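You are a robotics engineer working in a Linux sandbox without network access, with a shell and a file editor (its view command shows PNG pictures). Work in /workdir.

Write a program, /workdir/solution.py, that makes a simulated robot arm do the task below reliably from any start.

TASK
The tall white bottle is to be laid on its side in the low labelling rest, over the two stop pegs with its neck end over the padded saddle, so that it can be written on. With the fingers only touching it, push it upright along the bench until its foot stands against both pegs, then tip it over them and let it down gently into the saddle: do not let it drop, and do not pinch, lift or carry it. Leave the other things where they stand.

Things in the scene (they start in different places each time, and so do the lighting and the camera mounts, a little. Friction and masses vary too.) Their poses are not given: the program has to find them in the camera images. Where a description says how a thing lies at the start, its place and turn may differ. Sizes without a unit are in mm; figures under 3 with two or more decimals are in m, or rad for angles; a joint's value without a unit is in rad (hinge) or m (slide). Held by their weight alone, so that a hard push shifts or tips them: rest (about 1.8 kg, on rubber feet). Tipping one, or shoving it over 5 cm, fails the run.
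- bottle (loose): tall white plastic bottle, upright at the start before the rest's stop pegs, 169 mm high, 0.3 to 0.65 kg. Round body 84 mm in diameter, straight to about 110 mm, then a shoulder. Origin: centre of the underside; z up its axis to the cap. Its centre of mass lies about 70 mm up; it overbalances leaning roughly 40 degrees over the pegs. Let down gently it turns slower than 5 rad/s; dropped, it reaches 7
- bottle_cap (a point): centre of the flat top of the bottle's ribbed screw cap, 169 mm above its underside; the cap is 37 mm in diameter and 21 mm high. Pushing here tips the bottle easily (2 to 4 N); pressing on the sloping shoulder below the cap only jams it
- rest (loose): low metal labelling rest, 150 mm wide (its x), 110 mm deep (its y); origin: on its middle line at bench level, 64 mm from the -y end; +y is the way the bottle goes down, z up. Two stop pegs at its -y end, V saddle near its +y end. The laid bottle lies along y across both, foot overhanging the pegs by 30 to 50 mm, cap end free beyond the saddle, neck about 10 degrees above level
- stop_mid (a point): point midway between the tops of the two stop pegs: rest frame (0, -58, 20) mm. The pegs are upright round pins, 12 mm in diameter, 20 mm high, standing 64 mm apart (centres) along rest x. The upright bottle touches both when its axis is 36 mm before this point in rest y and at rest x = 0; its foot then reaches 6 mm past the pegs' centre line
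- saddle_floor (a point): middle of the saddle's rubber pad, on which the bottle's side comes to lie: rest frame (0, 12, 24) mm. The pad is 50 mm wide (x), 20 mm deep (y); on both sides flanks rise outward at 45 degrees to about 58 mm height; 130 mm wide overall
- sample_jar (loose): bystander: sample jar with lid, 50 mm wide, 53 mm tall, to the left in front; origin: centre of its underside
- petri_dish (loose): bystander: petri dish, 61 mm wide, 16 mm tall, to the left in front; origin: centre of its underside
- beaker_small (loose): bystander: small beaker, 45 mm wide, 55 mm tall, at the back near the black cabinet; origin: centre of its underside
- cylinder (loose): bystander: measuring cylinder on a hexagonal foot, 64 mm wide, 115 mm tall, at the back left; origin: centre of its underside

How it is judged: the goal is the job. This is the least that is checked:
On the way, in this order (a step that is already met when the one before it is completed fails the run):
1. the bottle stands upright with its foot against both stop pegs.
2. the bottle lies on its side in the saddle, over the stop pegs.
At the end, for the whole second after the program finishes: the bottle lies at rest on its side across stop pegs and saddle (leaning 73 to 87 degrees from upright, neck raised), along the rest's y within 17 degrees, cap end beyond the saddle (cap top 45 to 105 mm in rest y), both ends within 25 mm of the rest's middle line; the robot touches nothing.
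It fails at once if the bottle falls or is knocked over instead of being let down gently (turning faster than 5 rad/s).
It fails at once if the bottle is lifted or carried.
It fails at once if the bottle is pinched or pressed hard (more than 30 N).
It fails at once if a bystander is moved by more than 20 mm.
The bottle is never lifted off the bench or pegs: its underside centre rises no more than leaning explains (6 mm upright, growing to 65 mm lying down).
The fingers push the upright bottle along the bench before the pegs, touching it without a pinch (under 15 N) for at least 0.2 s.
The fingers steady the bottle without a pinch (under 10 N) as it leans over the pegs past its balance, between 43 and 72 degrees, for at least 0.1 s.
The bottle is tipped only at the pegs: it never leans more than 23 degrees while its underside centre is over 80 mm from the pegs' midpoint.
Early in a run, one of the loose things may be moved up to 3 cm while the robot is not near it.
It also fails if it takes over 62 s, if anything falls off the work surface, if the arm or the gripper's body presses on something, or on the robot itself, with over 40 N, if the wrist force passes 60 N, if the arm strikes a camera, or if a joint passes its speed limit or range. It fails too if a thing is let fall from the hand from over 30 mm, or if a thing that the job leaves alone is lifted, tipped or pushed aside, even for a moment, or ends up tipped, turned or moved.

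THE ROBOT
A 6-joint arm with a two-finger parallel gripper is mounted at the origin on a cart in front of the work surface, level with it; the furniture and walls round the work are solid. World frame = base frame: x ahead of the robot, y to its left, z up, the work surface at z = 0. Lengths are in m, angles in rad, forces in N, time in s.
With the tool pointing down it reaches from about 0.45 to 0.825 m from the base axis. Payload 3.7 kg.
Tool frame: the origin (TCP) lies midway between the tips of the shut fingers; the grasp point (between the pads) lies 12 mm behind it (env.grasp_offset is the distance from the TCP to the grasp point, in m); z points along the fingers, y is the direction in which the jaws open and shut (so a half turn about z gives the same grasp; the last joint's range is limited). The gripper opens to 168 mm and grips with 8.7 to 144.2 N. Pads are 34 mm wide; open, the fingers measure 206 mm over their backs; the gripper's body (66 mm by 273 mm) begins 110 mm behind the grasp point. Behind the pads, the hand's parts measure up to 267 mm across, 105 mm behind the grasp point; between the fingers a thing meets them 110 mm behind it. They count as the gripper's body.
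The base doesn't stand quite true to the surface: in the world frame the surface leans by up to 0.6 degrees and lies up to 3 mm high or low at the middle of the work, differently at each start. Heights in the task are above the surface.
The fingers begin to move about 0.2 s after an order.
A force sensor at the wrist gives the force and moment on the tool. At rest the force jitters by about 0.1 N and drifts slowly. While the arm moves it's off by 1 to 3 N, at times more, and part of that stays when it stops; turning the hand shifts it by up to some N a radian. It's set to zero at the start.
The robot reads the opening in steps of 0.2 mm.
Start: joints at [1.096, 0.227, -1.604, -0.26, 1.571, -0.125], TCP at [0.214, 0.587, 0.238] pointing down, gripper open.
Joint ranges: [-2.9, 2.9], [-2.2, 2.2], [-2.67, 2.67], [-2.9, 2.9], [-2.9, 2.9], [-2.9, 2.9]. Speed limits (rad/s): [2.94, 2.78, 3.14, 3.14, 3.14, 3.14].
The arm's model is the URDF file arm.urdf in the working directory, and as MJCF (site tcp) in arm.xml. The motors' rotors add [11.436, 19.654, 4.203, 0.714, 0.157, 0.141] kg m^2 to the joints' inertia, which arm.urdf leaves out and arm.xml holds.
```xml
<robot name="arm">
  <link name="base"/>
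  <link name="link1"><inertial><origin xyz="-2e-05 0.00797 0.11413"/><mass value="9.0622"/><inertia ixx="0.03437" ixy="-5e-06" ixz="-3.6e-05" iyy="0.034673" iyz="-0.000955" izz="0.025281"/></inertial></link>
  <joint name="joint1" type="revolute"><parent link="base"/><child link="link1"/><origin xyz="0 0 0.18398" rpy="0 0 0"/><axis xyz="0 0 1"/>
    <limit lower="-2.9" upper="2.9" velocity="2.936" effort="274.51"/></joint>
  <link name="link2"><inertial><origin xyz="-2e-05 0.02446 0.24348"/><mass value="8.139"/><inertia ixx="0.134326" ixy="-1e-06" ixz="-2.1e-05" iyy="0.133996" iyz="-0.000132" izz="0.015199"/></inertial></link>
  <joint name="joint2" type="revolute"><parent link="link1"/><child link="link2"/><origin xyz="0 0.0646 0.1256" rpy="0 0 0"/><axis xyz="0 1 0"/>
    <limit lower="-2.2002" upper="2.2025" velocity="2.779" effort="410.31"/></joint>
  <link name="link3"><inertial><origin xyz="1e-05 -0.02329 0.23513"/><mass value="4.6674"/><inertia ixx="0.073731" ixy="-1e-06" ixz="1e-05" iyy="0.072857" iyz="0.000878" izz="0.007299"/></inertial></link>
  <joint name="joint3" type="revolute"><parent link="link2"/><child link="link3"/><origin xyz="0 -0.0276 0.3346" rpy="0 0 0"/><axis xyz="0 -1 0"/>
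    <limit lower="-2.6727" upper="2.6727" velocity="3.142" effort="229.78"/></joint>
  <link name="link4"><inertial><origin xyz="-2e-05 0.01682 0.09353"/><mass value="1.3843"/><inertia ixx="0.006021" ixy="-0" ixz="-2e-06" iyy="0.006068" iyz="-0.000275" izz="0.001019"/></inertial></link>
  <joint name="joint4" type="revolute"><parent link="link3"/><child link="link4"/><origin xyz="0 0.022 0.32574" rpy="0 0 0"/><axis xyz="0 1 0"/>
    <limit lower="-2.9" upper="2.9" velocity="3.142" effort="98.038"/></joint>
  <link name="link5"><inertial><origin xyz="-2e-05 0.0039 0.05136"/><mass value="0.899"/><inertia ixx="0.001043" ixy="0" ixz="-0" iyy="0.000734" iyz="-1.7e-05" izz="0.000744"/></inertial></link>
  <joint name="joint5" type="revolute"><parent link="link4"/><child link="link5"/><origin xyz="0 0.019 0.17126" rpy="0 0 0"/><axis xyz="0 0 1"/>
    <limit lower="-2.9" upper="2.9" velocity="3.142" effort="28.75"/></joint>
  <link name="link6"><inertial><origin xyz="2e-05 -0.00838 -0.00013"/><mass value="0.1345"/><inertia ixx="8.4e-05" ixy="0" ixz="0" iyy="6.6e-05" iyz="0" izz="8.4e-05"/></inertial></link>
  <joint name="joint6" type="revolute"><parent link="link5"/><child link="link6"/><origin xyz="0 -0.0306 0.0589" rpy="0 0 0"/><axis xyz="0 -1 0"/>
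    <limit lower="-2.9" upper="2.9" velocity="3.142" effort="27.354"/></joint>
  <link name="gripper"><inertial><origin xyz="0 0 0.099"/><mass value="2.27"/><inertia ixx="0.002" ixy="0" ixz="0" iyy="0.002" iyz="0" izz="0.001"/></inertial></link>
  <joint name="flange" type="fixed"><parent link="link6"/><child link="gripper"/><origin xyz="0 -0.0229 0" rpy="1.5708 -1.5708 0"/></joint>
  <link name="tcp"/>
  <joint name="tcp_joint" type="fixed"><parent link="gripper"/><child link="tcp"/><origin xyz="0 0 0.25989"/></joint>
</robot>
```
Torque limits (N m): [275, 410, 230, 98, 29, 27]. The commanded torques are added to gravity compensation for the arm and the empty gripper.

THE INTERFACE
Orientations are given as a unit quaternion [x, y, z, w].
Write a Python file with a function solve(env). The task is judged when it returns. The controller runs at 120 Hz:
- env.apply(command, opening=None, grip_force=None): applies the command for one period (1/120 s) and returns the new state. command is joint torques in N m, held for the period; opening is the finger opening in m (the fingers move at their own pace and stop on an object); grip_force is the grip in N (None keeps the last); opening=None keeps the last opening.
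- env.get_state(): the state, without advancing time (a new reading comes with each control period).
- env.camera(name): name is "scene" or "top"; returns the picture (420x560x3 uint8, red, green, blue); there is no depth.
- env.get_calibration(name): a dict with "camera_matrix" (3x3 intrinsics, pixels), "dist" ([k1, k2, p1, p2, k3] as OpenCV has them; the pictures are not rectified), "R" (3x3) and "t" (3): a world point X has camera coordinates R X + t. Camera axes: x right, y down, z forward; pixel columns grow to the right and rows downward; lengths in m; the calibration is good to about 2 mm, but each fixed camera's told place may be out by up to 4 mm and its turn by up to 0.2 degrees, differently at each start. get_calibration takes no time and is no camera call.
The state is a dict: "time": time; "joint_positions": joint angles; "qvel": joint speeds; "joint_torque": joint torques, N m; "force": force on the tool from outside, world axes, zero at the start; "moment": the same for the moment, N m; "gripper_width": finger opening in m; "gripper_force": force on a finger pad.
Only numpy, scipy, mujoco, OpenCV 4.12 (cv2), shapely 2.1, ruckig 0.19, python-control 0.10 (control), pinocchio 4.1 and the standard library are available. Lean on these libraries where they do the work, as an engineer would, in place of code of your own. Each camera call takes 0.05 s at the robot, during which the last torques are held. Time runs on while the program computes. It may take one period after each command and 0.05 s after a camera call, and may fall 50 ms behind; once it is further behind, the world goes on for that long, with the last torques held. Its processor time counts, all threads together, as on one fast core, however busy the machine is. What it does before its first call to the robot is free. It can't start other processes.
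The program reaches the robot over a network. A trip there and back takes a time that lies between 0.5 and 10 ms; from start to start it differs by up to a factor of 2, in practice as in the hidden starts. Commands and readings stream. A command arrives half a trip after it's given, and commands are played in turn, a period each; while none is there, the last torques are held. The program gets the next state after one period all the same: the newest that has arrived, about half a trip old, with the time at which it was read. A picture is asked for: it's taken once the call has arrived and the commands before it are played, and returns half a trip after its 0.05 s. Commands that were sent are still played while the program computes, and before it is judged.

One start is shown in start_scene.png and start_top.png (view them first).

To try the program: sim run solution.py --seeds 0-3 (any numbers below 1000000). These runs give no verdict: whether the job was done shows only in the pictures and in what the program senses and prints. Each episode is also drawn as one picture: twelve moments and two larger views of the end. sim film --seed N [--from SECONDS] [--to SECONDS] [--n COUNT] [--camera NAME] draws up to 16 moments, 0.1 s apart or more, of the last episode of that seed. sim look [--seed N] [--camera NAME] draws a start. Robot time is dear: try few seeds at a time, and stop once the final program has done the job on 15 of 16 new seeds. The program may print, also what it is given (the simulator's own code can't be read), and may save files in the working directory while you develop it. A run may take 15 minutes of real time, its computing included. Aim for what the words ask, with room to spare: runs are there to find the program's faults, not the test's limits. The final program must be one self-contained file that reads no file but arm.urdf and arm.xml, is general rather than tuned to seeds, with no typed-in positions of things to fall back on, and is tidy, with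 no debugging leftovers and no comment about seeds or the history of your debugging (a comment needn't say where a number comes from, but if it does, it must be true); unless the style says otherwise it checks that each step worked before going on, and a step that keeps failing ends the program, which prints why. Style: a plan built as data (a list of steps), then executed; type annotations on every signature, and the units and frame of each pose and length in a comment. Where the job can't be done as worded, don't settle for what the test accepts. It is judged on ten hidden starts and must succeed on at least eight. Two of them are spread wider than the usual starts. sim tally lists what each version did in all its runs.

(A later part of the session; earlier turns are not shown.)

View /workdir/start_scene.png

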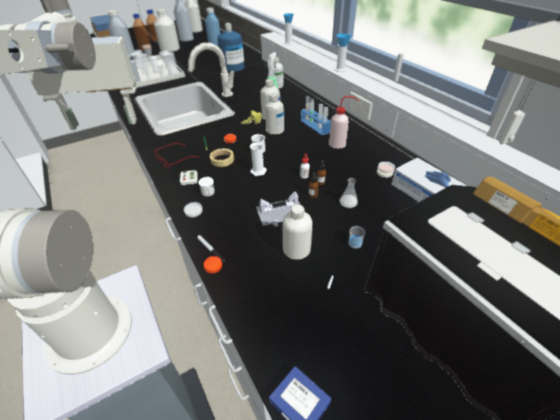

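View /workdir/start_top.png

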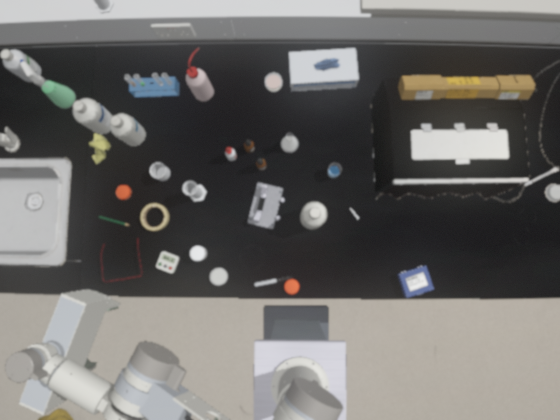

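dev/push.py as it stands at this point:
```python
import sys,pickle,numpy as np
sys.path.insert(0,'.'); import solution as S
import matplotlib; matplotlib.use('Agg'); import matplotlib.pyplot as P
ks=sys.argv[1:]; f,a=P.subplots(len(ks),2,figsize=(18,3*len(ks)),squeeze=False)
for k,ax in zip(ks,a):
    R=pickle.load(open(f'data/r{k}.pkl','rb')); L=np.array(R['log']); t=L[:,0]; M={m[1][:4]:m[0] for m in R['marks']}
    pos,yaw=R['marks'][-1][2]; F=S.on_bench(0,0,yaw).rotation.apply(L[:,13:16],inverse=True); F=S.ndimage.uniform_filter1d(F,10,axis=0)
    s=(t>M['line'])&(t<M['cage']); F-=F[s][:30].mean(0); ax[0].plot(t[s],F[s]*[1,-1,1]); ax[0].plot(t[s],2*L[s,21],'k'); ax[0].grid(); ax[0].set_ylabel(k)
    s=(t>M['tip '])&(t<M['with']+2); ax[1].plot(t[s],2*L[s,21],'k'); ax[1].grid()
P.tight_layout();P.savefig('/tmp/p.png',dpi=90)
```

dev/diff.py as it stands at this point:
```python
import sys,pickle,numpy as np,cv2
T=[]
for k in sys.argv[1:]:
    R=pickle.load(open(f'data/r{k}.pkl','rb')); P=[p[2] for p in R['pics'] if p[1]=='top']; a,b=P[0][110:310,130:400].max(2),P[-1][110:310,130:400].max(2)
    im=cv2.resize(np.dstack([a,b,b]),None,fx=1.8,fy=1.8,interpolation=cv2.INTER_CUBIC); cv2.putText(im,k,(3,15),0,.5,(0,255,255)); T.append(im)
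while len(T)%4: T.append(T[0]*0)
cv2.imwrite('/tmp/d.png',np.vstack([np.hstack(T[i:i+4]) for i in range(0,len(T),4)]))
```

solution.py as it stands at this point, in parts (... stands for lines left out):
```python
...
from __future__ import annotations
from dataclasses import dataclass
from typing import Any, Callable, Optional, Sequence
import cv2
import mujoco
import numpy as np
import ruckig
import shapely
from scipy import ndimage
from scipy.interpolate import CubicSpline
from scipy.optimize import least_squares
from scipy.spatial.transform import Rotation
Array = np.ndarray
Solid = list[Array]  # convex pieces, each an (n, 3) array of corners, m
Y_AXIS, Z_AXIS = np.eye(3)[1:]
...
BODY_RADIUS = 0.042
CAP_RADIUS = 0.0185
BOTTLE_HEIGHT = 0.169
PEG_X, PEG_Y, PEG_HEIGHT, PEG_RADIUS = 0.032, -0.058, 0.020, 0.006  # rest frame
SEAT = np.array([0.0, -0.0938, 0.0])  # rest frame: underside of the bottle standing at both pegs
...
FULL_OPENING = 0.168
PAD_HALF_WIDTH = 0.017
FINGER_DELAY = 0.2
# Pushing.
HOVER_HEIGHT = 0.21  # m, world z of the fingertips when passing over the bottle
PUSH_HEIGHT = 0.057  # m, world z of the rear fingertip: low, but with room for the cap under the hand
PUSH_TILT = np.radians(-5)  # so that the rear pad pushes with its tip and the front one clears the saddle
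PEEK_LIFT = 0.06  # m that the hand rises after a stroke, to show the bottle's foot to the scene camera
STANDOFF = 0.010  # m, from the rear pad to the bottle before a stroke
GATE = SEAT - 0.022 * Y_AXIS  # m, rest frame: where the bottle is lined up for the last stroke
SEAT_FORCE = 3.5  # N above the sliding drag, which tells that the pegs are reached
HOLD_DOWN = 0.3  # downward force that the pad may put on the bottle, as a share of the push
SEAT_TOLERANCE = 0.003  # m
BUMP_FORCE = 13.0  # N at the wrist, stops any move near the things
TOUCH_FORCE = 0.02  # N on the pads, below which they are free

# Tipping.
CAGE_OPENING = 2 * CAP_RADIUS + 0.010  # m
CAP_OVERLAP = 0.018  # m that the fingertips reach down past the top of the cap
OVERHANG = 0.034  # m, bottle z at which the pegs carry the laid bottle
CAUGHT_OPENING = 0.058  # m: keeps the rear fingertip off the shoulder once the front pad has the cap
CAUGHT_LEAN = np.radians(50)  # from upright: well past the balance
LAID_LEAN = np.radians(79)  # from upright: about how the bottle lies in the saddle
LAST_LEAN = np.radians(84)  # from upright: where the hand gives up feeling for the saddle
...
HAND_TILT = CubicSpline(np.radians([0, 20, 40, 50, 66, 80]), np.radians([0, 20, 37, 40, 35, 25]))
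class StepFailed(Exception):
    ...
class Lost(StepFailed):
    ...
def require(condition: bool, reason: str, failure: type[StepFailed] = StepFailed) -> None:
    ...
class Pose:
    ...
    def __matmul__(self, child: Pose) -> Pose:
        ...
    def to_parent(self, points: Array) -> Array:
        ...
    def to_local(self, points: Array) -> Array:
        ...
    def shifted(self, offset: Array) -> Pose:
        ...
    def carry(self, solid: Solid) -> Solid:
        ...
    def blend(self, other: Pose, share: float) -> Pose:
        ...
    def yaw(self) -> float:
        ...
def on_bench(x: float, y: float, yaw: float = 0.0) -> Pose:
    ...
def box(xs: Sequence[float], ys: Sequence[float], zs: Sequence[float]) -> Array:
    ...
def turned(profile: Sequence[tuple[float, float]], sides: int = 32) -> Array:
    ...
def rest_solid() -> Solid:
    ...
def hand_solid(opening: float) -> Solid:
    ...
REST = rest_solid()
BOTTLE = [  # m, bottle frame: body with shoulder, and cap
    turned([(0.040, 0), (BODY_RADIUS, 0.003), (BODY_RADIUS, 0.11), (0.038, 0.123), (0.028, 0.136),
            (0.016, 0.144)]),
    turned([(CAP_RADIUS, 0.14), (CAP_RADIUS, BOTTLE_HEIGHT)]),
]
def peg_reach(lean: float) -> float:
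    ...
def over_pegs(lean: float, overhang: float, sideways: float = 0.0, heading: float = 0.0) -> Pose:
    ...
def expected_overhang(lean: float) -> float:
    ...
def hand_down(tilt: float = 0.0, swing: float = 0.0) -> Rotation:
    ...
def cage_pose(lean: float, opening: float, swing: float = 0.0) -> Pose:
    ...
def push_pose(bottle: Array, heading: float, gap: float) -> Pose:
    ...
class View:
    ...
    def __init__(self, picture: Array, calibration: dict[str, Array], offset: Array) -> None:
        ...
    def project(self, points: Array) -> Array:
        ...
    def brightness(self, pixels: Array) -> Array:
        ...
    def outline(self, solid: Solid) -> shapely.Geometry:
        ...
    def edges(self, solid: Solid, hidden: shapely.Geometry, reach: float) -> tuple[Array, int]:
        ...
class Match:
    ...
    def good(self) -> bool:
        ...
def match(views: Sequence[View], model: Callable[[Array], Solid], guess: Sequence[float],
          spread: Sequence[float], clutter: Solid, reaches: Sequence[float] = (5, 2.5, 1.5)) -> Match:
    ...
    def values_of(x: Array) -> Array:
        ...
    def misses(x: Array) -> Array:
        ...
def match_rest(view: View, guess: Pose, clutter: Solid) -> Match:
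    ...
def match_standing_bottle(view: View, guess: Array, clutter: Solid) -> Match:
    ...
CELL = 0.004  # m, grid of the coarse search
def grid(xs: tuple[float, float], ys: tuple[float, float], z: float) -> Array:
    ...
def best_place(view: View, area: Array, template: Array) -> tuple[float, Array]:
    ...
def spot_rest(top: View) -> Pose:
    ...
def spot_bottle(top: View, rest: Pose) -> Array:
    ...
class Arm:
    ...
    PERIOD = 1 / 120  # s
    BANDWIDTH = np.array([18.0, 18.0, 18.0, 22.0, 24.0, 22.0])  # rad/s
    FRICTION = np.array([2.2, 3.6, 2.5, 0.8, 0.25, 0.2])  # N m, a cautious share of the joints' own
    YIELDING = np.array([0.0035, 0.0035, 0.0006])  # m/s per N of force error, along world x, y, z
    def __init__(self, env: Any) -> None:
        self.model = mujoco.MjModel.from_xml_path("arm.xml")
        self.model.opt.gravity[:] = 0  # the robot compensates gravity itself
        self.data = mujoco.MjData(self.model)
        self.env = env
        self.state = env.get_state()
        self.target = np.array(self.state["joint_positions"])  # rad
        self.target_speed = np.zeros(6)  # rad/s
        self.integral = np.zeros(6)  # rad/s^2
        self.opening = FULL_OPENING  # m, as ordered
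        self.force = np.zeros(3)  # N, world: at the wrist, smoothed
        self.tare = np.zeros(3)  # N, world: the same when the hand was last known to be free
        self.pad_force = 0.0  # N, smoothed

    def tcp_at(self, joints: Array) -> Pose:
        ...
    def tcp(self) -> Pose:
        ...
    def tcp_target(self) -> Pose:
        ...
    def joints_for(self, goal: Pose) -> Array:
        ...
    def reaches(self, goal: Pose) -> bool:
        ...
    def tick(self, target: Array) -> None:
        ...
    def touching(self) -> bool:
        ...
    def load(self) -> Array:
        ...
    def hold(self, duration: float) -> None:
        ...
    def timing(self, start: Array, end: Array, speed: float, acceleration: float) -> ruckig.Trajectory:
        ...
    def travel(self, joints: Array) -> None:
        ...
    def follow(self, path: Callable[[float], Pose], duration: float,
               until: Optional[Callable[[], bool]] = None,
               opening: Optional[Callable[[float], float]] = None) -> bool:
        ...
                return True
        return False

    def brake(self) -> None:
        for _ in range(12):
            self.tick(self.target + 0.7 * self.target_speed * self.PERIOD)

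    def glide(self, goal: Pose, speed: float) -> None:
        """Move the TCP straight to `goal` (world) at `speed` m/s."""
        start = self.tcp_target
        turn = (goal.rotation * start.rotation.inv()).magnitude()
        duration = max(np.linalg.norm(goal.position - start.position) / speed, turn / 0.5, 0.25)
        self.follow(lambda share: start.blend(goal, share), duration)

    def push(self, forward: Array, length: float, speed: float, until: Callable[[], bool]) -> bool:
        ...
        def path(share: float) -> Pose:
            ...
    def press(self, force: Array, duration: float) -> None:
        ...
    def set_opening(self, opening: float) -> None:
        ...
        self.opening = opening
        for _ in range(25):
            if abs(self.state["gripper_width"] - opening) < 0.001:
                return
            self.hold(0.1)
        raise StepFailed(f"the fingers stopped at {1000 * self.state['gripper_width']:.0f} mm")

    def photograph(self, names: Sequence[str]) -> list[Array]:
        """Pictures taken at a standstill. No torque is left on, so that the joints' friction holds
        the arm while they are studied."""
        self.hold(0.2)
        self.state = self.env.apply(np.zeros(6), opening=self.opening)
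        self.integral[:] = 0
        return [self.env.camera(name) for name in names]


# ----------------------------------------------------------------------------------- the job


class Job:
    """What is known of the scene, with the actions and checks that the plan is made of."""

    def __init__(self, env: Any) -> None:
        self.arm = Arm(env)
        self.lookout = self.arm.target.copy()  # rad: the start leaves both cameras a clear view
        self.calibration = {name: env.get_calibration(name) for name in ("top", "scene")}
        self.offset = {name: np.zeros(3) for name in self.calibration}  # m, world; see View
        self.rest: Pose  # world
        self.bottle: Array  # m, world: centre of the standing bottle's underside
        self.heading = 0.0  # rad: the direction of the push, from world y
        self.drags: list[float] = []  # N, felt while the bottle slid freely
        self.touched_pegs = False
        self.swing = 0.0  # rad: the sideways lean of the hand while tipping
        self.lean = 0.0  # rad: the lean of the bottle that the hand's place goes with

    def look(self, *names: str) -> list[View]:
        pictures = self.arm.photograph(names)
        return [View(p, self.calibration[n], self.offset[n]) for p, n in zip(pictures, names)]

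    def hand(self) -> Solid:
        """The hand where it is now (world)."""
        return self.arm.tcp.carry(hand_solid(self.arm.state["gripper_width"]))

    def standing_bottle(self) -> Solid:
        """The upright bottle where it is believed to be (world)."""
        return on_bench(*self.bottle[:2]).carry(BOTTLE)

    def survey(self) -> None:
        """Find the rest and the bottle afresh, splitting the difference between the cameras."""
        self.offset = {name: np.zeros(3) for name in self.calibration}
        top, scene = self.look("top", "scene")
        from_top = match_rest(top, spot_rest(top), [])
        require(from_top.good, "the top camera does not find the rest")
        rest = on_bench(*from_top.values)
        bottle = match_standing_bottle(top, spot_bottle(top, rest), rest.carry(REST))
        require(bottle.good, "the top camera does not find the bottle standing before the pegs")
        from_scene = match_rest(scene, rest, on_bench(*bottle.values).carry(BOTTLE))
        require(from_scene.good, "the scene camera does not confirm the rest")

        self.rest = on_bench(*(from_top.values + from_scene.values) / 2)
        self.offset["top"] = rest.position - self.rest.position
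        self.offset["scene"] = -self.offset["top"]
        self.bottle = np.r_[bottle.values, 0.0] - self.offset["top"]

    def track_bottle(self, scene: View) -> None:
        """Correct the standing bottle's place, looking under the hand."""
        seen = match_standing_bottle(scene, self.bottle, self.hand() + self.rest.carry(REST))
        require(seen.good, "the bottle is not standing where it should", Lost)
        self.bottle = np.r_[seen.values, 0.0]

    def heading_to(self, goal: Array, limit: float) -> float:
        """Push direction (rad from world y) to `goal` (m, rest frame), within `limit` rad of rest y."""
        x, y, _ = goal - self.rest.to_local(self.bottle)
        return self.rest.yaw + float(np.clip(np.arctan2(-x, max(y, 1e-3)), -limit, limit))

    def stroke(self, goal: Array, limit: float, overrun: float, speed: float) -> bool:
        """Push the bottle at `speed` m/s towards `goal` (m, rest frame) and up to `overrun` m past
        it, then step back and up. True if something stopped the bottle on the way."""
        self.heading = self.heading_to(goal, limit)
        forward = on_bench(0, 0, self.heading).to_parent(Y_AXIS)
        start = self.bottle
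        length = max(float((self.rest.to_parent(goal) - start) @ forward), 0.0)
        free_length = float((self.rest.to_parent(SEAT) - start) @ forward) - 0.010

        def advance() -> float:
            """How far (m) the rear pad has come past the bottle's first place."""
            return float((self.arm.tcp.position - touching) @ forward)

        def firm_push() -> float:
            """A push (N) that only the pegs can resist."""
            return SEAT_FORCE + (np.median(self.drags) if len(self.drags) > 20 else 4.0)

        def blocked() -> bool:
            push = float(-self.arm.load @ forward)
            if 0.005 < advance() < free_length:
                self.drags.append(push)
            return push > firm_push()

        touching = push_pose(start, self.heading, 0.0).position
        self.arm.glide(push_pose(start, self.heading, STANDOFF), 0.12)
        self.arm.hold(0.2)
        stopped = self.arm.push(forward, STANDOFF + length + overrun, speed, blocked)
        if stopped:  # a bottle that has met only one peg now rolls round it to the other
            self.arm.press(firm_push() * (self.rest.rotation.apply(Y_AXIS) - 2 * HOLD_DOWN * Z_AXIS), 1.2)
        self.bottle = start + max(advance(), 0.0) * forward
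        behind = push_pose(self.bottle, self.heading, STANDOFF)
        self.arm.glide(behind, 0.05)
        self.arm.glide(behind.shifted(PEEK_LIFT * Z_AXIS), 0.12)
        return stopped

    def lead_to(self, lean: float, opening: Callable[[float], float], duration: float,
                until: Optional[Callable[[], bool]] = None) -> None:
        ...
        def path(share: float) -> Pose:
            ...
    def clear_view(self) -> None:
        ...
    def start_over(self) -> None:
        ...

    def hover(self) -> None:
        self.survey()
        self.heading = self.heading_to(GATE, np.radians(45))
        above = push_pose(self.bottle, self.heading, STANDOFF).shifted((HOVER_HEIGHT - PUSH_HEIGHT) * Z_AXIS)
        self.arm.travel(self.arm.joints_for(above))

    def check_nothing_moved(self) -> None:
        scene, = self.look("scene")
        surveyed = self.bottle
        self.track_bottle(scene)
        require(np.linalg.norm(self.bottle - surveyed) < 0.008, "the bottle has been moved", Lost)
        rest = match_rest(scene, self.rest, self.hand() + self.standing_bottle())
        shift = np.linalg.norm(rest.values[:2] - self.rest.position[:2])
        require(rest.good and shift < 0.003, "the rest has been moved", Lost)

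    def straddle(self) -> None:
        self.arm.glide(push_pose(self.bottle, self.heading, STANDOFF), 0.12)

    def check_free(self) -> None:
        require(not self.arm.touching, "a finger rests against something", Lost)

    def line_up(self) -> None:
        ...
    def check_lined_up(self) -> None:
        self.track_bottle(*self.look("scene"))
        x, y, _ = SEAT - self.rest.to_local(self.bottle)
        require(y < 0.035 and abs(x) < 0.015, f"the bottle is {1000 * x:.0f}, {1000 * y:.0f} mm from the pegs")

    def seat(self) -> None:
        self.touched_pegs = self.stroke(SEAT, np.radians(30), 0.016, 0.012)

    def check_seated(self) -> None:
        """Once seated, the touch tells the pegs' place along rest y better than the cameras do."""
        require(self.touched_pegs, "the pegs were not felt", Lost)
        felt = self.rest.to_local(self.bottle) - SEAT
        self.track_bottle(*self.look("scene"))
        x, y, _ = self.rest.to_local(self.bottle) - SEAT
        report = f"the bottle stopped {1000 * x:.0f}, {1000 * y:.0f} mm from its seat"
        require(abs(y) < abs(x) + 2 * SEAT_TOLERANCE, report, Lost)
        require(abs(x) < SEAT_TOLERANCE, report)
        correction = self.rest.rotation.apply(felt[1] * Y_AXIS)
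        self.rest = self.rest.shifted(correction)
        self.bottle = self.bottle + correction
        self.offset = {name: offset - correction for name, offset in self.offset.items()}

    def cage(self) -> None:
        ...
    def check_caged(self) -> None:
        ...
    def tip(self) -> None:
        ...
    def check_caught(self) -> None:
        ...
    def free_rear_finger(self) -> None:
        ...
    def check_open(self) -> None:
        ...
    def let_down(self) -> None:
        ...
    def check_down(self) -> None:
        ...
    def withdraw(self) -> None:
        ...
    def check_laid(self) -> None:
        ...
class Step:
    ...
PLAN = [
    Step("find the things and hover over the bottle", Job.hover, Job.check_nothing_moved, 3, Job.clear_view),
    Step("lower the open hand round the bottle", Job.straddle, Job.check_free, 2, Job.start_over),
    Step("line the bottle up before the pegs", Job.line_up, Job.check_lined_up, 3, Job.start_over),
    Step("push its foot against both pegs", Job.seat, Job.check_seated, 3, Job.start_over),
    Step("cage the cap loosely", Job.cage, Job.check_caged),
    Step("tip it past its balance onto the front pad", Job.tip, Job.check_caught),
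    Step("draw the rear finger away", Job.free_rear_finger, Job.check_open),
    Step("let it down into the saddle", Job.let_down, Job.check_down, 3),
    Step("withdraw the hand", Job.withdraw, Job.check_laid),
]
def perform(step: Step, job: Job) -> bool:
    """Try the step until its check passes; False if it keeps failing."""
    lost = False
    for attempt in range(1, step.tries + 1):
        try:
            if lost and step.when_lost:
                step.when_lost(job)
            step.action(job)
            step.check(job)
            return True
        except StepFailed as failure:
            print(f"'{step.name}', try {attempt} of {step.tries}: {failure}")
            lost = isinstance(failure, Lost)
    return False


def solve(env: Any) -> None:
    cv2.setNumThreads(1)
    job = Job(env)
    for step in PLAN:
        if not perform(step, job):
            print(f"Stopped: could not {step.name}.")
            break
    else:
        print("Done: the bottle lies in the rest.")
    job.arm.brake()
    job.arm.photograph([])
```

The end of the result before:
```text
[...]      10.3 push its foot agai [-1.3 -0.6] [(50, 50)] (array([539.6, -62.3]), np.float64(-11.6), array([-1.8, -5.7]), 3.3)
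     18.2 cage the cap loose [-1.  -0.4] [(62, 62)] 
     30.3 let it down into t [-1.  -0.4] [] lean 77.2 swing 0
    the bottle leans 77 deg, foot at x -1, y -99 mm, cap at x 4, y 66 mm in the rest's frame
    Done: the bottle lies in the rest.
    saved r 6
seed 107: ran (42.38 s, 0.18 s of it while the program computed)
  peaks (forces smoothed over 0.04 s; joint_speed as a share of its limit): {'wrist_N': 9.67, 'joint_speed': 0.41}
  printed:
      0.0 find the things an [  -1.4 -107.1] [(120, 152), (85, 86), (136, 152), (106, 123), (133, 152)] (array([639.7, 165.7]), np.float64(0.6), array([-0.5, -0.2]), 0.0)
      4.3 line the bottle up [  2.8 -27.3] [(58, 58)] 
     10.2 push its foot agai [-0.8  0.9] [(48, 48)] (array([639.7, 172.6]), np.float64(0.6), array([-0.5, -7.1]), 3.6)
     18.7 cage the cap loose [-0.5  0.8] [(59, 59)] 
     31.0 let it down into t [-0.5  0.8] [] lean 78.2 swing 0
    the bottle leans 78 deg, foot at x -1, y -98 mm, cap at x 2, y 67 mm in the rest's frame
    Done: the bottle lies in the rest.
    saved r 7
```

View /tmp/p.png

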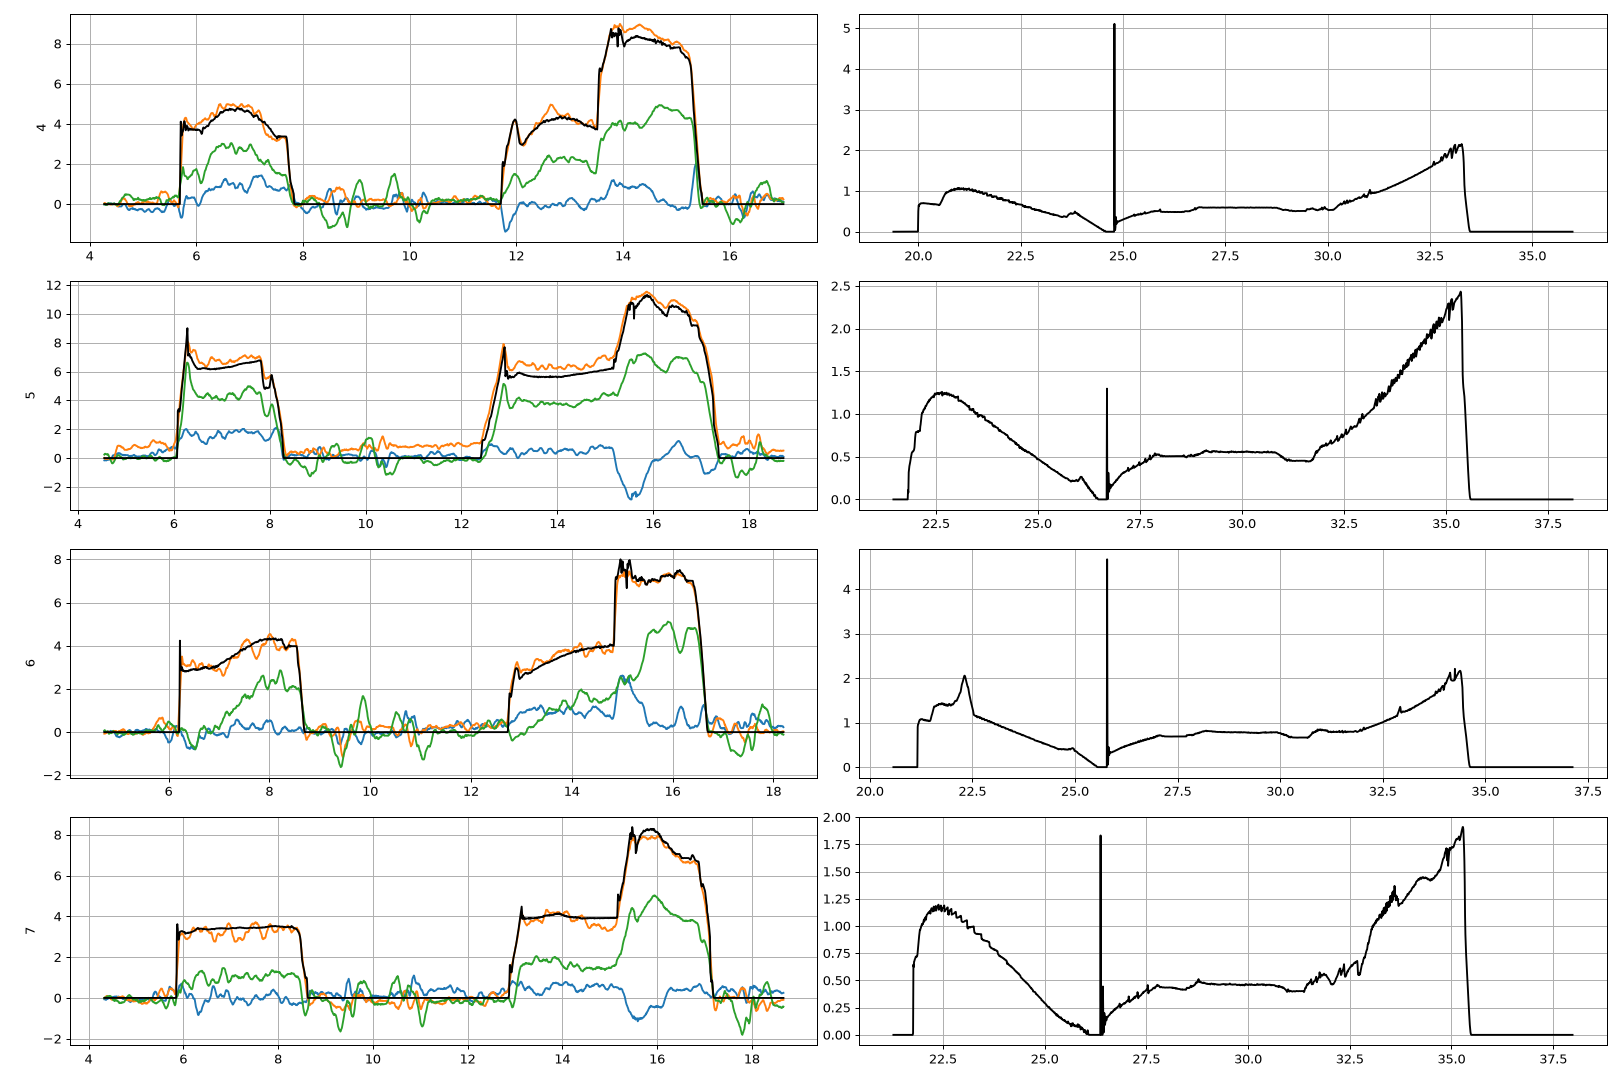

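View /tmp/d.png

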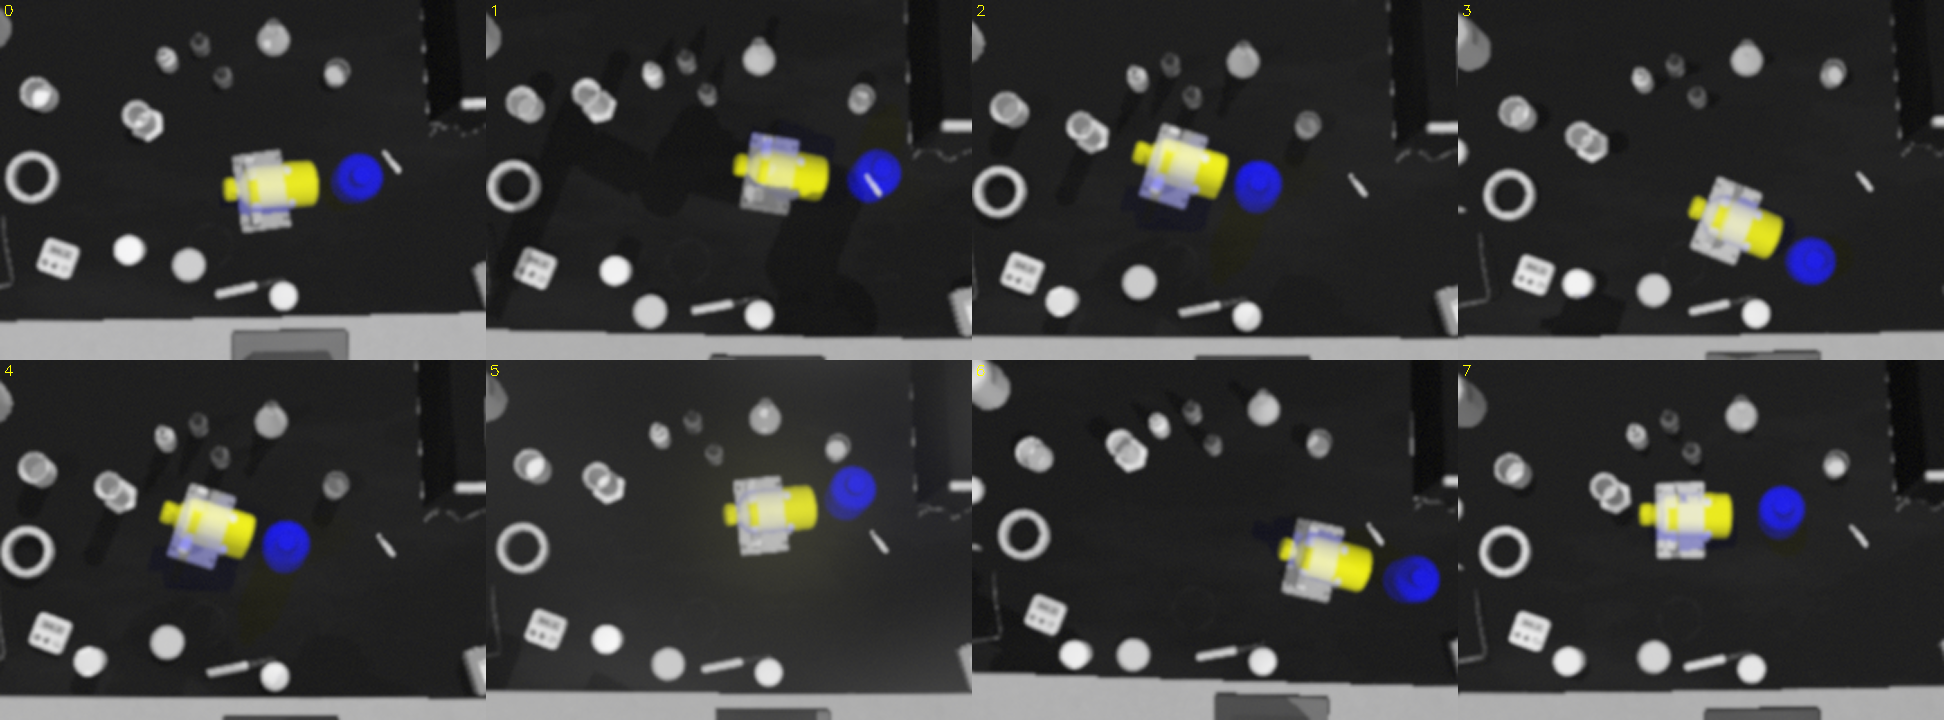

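```bash
cd /workdir; cat > dev/contact.py <<'E'
import sys,pickle,numpy as np,mujoco
sys.path.insert(0,'.'); import solution as S
m=mujoco.MjModel.from_xml_path('arm.xml'); d=mujoco.MjData(m)
def fk(q): d.qpos[:]=q; mujoco.mj_kinematics(m,d); return S.Pose(d.site_xpos[0].copy(),S.Rotation.from_matrix(d.site_xmat[0].reshape(3,3)))
np.set_printoptions(precision=1,suppress=True,linewidth=170)
for k in sys.argv[1:]:
    R=pickle.load(open(f'data/r{k}.pkl','rb')); L=np.array(R['log']); t=L[:,0]; M={m[1][:4]:m for m in R['marks']}
    r0=S.on_bench(*M['line'][2][0][:2],M['line'][2][1]); r1=S.on_bench(*M['tip '][2][0][:2],M['tip '][2][1])
    def tip(i,back=0): return fk(L[i,1:7]).to_parent(np.array([0,L[i,19]/2,-back]))
    on=L[:,21]>0.01
    i=np.argmax(on&(t>M['cage'][0])); cap=r0.to_local(tip(i,.017))[1]+.0185-S.SEAT[1]
    j=np.argmax(on&(t>M['line'][0])); b0=[f for f in R['fits'] if len(f[4])==2][1][4]; first=np.linalg.norm(tip(j)[:2]-b0)-.042
    s=np.where(on&(t>M['push'][0])&(t<M['cage'][0]))[0]; rel=r0.to_local(tip(s[-1]))[1]+.042-S.SEAT[1]; mx=r0.to_local(tip(s[-45]))
    s2=np.where((t>M['tip '][0]+2)&(t<M['draw'][0])&~on)[0]
    print(k,f'first touch {-first*1e3:.1f} | felt {r0.to_local(r1.position)[1]*1e3:.1f} at release {rel*1e3:.1f} | cap touch {cap*1e3:.1f} (t-tip {t[i]-M["tip "][0]:.2f}) z {mx[2]*1e3:.1f} w {L[s[-45],19]*1e3:.1f} | free flight {len(s2)/120:.2f}s at tilt {np.degrees(np.arccos(-fk(L[s2[0],1:7]).rotation.as_matrix()[2,2])):.0f}' if len(s2) else 'nogap')
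E
python dev/contact.py 0 1 2 3 4 5 6 7
```

```text
0 first touch -1.1 | felt 0.5 at release -0.3 | cap touch -0.1 (t-tip 0.67) z 68.6 w 168.1 | free flight 0.27s at tilt 36
1 first touch 3.1 | felt -0.2 at release 0.0 | cap touch -2.8 (t-tip 0.57) z 60.9 w 168.1 | free flight 0.29s at tilt 37
2 first touch 0.8 | felt 0.0 at release -0.3 | cap touch -0.8 (t-tip 0.66) z 57.2 w 168.1 | free flight 0.22s at tilt 37
3 first touch 0.0 | felt 2.5 at release 2.6 | cap touch 2.0 (t-tip 0.67) z 57.3 w 168.1 | free flight 0.29s at tilt 37
4 first touch 0.9 | felt 0.6 at release 0.7 | cap touch 0.0 (t-tip 0.68) z 57.2 w 168.1 | free flight 0.25s at tilt 37
5 first touch 4.3 | felt 10.0 at release 5.9 | cap touch 5.4 (t-tip 0.42) z 67.4 w 168.1 | free flight 0.29s at tilt 36
6 first touch 3.1 | felt 3.5 at release 3.4 | cap touch 2.5 (t-tip 0.65) z 57.1 w 168.1 | free flight 0.26s at tilt 36
7 first touch 4.2 | felt 6.9 at release 5.4 | cap touch 3.9 (t-tip 0.55) z 64.4 w 168.1 | free flight 0.38s at tilt 35
```

```bash
cd /workdir; python - <<'E'
s=open('solution.py').read()
def rep(a,b):
    global s
    assert s.count(a)==1,(s.count(a),a); s=s.replace(a,b)
rep("BUMP_FORCE = 13.0","BUMP_FORCE = 18.0")
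rep("SEAT_FORCE = 3.5","SEAT_FORCE = 3.0")
rep('''    def glide(self, goal: Pose, speed: float) -> None:
        """Move the TCP straight to `goal` (world) at `speed` m/s."""''','''    def glide(self, goal: Pose, speed: float, until: Optional[Callable[[], bool]] = None) -> None:
        """Move the TCP straight to `goal` (world) at `speed` m/s; see `follow`."""''')
rep("start.blend(goal, share), duration)","start.blend(goal, share), duration, until)")
rep('''            if 0.005 < advance() < free_length:
                self.drags.append(push)
            return push > firm_push()
''','''            if advance() >= free_length:
                return push > firm_push()
            if advance() > 0.005:
                self.drags.append(push)
            return push > firm_push() + 4.0  # breaking loose takes more than sliding
''')
rep('''        if stopped:  # a bottle that has met only one peg now rolls round it to the other
''','''        if stopped:
            # A bottle that has met only one peg rolls round it to the other under a steady push.
''')
rep('''2 * HOLD_DOWN * Z_AXIS), 1.2)
''','''2 * HOLD_DOWN * Z_AXIS), 1.2)
            # It may have rocked forward, so its true place is where the pad lets go of it.
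            self.arm.glide(self.arm.tcp_target.shifted(-0.02 * forward), 0.012,
                           until=lambda: self.arm.state["gripper_force"] < TOUCH_FORCE)
''')
rep("require(y < 0.035 and","require(y < 0.045 and")
rep("np.radians(30), 0.016, 0.012)","np.radians(30), 0.022, 0.012)")
open('solution.py','w').write(s)
E
cat > dev/moved.py <<'E'
import sys,pickle,numpy as np
sys.path.insert(0,'.'); import solution as S
np.set_printoptions(precision=2,suppress=True,linewidth=170)
for k in sys.argv[1:]:
    R=pickle.load(open(f'data/r{k}.pkl','rb')); fb,fr=R['fits'][3:5]; v=S.View(R['pics'][fr[0]-1][2],*fr[1][0]); miss=[];missb=[]
    pos,yaw=R['marks'][0][2]; print(k,'nominal',(fr[4]-[*pos[:2],yaw])*[1e3,1e3,57.3],fr[5],fr[6])
    for d in(.008,.015,.03):
        for a in np.arange(0,6.2,np.pi/6):
            u=d*np.array([np.cos(a),np.sin(a)])
            g=fr[4]+np.r_[u,0]; m=S.match_rest(v,S.on_bench(*g),fr[3])
            if m.good and np.linalg.norm(m.values[:2]-g[:2])<.003: miss.append((d,round(a,1),round(m.agreeing/m.tried,2)))
            g=fb[4]+u; m=S.match_standing_bottle(v,g,fb[3])
            if m.good and np.linalg.norm(m.values-g)<.008 and np.linalg.norm(m.values-fb[4])>.002: missb.append((d,round(a,1),round(m.agreeing/m.tried,2)))
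    print('  missed rest',miss,'bottle',missb)
E
python dev/moved.py 0 1 2 3 5 6 7; python dev/show.py 5
```

View /tmp/z.png

```text
0 nominal [-0.39 -0.35  0.09] 143 156
  missed rest [] bottle []
1 nominal [-0.35  0.24  0.12] 160 167
  missed rest [] bottle []
2 nominal [-0.27  0.33 -0.47] 74 85
  missed rest [] bottle []
3 nominal [ 0.72  0.11 -0.  ] 65 79
  missed rest [] bottle []
5 nominal [-0.02 -0.08  0.11] 154 159
  missed rest [] bottle []
6 nominal [ 0.29 -0.06  0.22] 133 145
  missed rest [] bottle []
7 nominal [ 0.02 -0.   -0.31] 133 152
  missed rest [] bottle []
```

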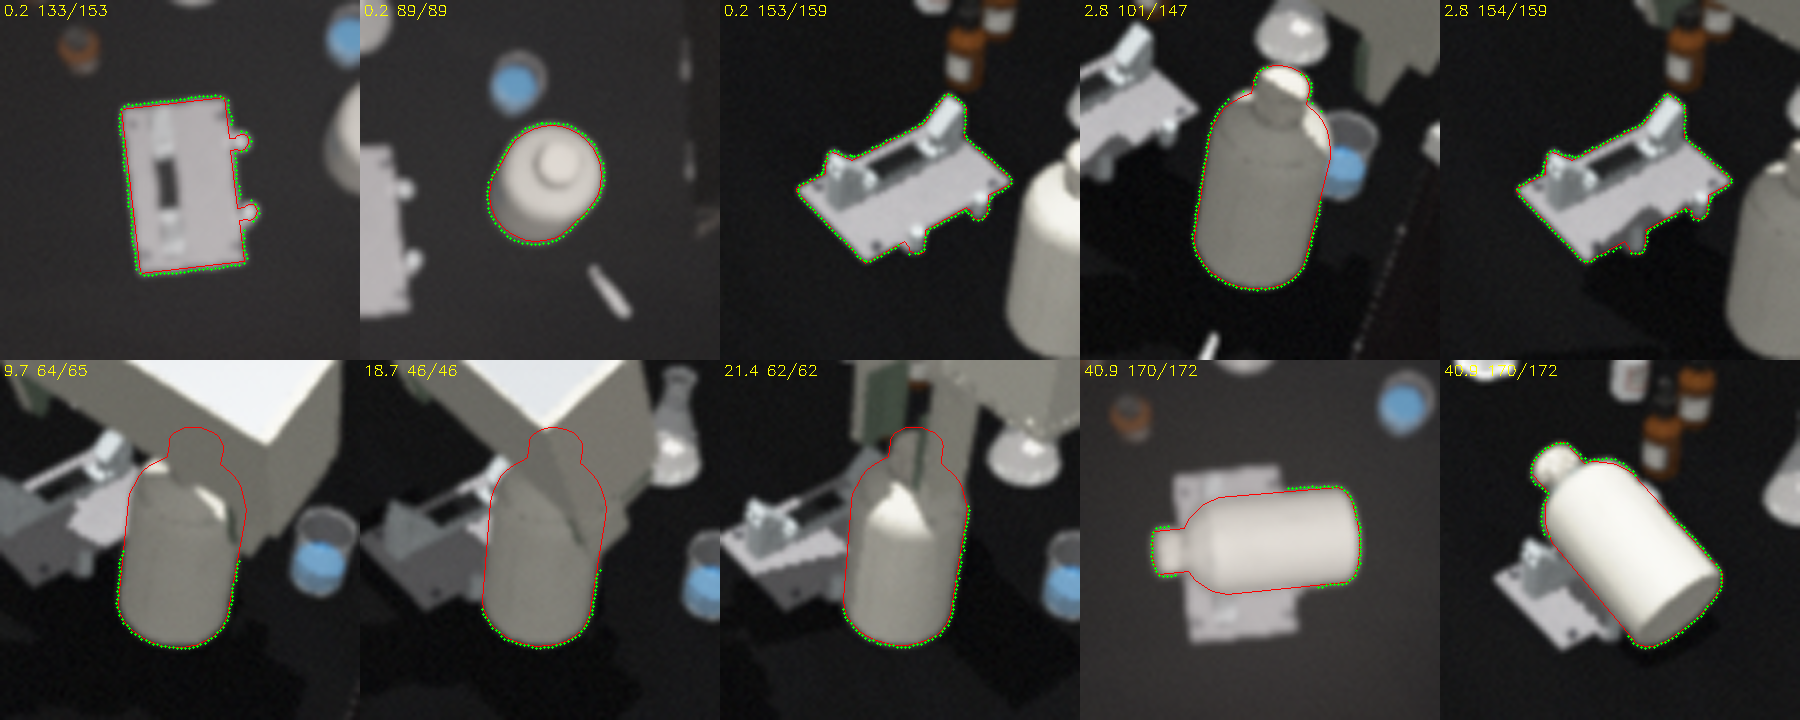

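```bash
cd /workdir; python - <<'E'
import sys,pickle,numpy as np,mujoco
sys.path.insert(0,'.'); import solution as S
np.set_printoptions(precision=1,suppress=True,linewidth=170)
for k in range(1,8):
    R=pickle.load(open(f'data/r{k}.pkl','rb')); pos,yaw=R['marks'][0][2]
    for f in R['fits'][5:7]:
        v=S.View(R['pics'][f[0]-1][2],*f[1][0]); cl=f[3][:4]+f[2]; g=np.r_[pos[:2],yaw]
        m=S.match_rest(v,S.on_bench(*g),cl); o=[]
        for d in(.005,.01,.03):
          n=0
          for a in np.arange(0,6.2,np.pi/4):
            h=g+[d*np.cos(a),d*np.sin(a),0]; q=S.match_rest(v,S.on_bench(*h),cl); n+=q.good and np.linalg.norm(q.values[:2]-h[:2])<.003
          o.append(int(n))
        print(k,(m.values-g)*[1e3,1e3,57.3],m.agreeing,m.tried,'missed',o)
E
```

```text
1 [-0.6  0.4  0.1] 86 91 missed [0, 0, 0]
1 [-0.6  0.5  0.2] 72 77 missed [0, 0, 0]
2 [-0.2  0.7  0. ] 58 62 missed [0, 0, 0]
2 [-0.   1.2  0.2] 56 63 missed [0, 0, 0]
3 [ 0.2  0.1 -0.3] 59 61 missed [0, 0, 0]
3 [ 0.1  0.1 -0.5] 67 68 missed [0, 0, 0]
4 [-0.2  0.7  0. ] 57 61 missed [0, 0, 0]
4 [ 0.   0.9 -0.1] 57 63 missed [0, 0, 0]
5 [ 0.2 -0.3  0.2] 97 101 missed [0, 0, 0]
5 [-0.1 -0.8 -0.2] 79 83 missed [0, 0, 0]
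6 [0.4 0.4 0.5] 80 86 missed [0, 0, 0]
6 [ 0.2  0.  -0. ] 74 78 missed [0, 0, 0]
7 [ 0.1 -0.2 -0.3] 83 87 missed [0, 0, 0]
7 [0.  0.2 0.4] 65 69 missed [0, 0, 0]
```

```bash
cd /workdir; python - <<'E'
s=open('solution.py').read()
def rep(a,b):
    global s
    assert s.count(a)==1,(s.count(a),a); s=s.replace(a,b)
a=s.index("    def track_bottle("); b=s.index("    def heading_to")
s=s[:a]+'''    def track(self) -> None:
        """Look under the hand: correct the standing bottle's place, and make sure that the rest
        (if enough of it shows) has stayed in its own."""
        scene, = self.look("scene")
        bottle = match_standing_bottle(scene, self.bottle, self.hand() + self.rest.carry(REST))
        require(bottle.good, "the bottle is not standing where it should", Lost)
        self.bottle = np.r_[bottle.values, 0.0]
        rest = match_rest(scene, self.rest, self.hand() + on_bench(*bottle.values).carry(BOTTLE))
        shift = np.linalg.norm(on_bench(*rest.values).to_parent(SEAT) - self.rest.to_parent(SEAT))
        require(rest.tried < 45 or (rest.good and shift < 0.004), "the rest has been moved", Lost)

'''+s[b:]
a=s.index("    def standing_bottle("); b=s.index("    def survey")
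s=s[:a]+s[b:]
a=s.index("    def check_nothing_moved("); b=s.index("    def straddle")
s=s[:a]+'''    def check_nothing_moved(self) -> None:
        surveyed = self.bottle
        self.track()
        require(np.linalg.norm(self.bottle - surveyed) < 0.006, "the bottle has been moved", Lost)

'''+s[b:]
s=s.replace('self.track_bottle(*self.look("scene"))','self.track()')
rep("max(y, 1e-3)","max(y, 0.01)")
rep('''                step.when_lost(job)
''','''                step.when_lost(job)
            lost = False
''')
rep("lost = isinstance(failure, Lost)","lost = lost or isinstance(failure, Lost)")
rep('''    job.arm.brake()
    job.arm.photograph([])
''','''    job.arm.relax()
''')
a=s.index("    def photograph("); b=s.index("# ----------------------------------------------------------------------------------- the job")
s=s[:a]+'''    def relax(self) -> None:
        """Come to a standstill and leave no torque on, so that the joints' friction holds the arm."""
        self.brake()
        self.hold(0.1)
        self.integral[:] = 0
        self.state = self.env.apply(np.zeros(6), opening=self.opening)


'''+s[b:]
rep('''        pictures = self.arm.photograph(names)
        return [View(p, self.calibration[n], self.offset[n]) for p, n in zip(pictures, names)]
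''','''        self.arm.relax()
        return [View(self.env.camera(name), self.calibration[name], self.offset[name]) for name in names]
''')
rep("        self.arm = Arm(env)\n","        self.env = env\n        self.arm = Arm(env)\n")
open('solution.py','w').write(s)
E
cat > dev/faultA.py <<'E'

_sv=Job.survey; _n=[0]
def _bad(self):
    _sv(self); _n[0]+=1
    if _n[0]==1: self.bottle=self.bottle+np.array([.02,-.02,0])
Job.survey=_bad
_re=Arm.reaches; _c=[0]
def _far(self,g): _c[0]+=1; return _c[0]>2 and _re(self,g)
Arm.reaches=_far
E
cat > dev/faultB.py <<'E'

_st=Job.stroke; _n=[0]
def _bad(self,*a):
    _n[0]+=1
    if _n[0]==1: self.rest=self.rest.shifted(np.array([.022,.005,0]))
    return _st(self,*a)
Job.stroke=_bad
E
for p in "A 100" "B 115"; do set -- $p; cat solution.py dev/tail.py dev/fault$1.py > dev/fault.py; sim run dev/fault.py --seeds $2 | grep -v -e 'draw the' -e 'tip it' -e 'lower the' -e '^1 run' -e drawn; done; python dev/contact.py 8 9; python dev/push.py 8 9; python dev/diff.py 8 9
```

View /tmp/p.png

View /tmp/d.png

```text
seed 100: ran (47.33 s, 0.41 s of it while the program computed)
  peaks (forces smoothed over 0.04 s; joint_speed as a share of its limit): {'wrist_N': 10.5, 'joint_speed': 0.41}
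  printed:
    'find the things and hover over the bottle', try 1 of 3: the bottle has been moved
      0.0 find the things an [ 19.9 -81.4] [(132, 152), (82, 84), (104, 113), (86, 95), (100, 107), (128, 152), (79, 84), (103, 114), (90, 93), (87, 92)] (array([646.3, 157.9]), np.float64(-21.9), array([2.8, 3. ]), 0.0)
      9.6 line the bottle up [ -0.1 -27.8] [(55, 55), (58, 63)] 
     14.8 push its foot agai [-0.5 -0. ] [(49, 49), (63, 67)] (array([647.6, 161.1]), np.float64(-21.9), array([ 1.5, -0.2]), 5.5)
     23.8 cage the cap loose [-0.6  0.3] [(51, 51), (67, 72)] 
     35.9 let it down into t [-0.6  0.3] [] lean 78.5 swing 16
    the bottle leans 77 deg, foot at x 1, y -98 mm, cap at x 4, y 66 mm in the rest's frame
    Done: the bottle lies in the rest.
    saved r 8
seed 115: stopped at 62.00 s: out of time (62.0 s, 0.38 s of it while the program computed)
  peaks (forces smoothed over 0.04 s; joint_speed as a share of its limit): {'wrist_N': 7.97, 'joint_speed': 0.41}
  printed:
      0.0 find the things an [ -20.  -104.5] [(132, 155), (77, 88), (165, 170), (115, 129), (163, 170)] (array([554.2,   5.6]), np.float64(3.0), array([ 1.2, -0.6]), 0.0)
    'line the bottle up before the pegs', try 1 of 3: the rest has been moved
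      4.6 line the bottle up [ 12.6 -14.5] [(58, 60), (122, 127), (130, 155), (76, 86), (119, 125), (77, 77), (83, 88)] 
    'push its foot against both pegs', try 1 of 3: the bottle stopped 4, -2 mm from its seat
    'push its foot against both pegs', try 2 of 3: the bottle stopped 3, -1 mm from its seat
     25.9 push its foot agai [ 2.4 -0.7] [(55, 55), (84, 91), (51, 51), (89, 94), (50, 50), (89, 94)] (array([554. ,   8.3]), np.float64(2.9), array([ 1.2, -3.3]), 2.2)
     47.0 cage the cap loose [ 2.2 -1.4] [(66, 66), (81, 87)] 
    saved r 9
8 first touch 4.8 | felt 3.5 at release 3.6 | cap touch 2.5 (t-tip 0.66) z 56.8 w 168.1 | free flight 0.23s at tilt 39
9 first touch 3.7 | felt 2.6 at release 4.4 | cap touch 3.7 (t-tip 0.74) z 59.5 w 168.1 | free flight 0.26s at tilt 37
Traceback (most recent call last):
  File "/workdir/dev/push.py", line 9, in <module>
    s=(t>M['tip '])&(t<M['with']+2); ax[1].plot(t[s],2*L[s,21],'k'); ax[1].grid()
                       ~^^^^^^^^
KeyError: 'with'
```

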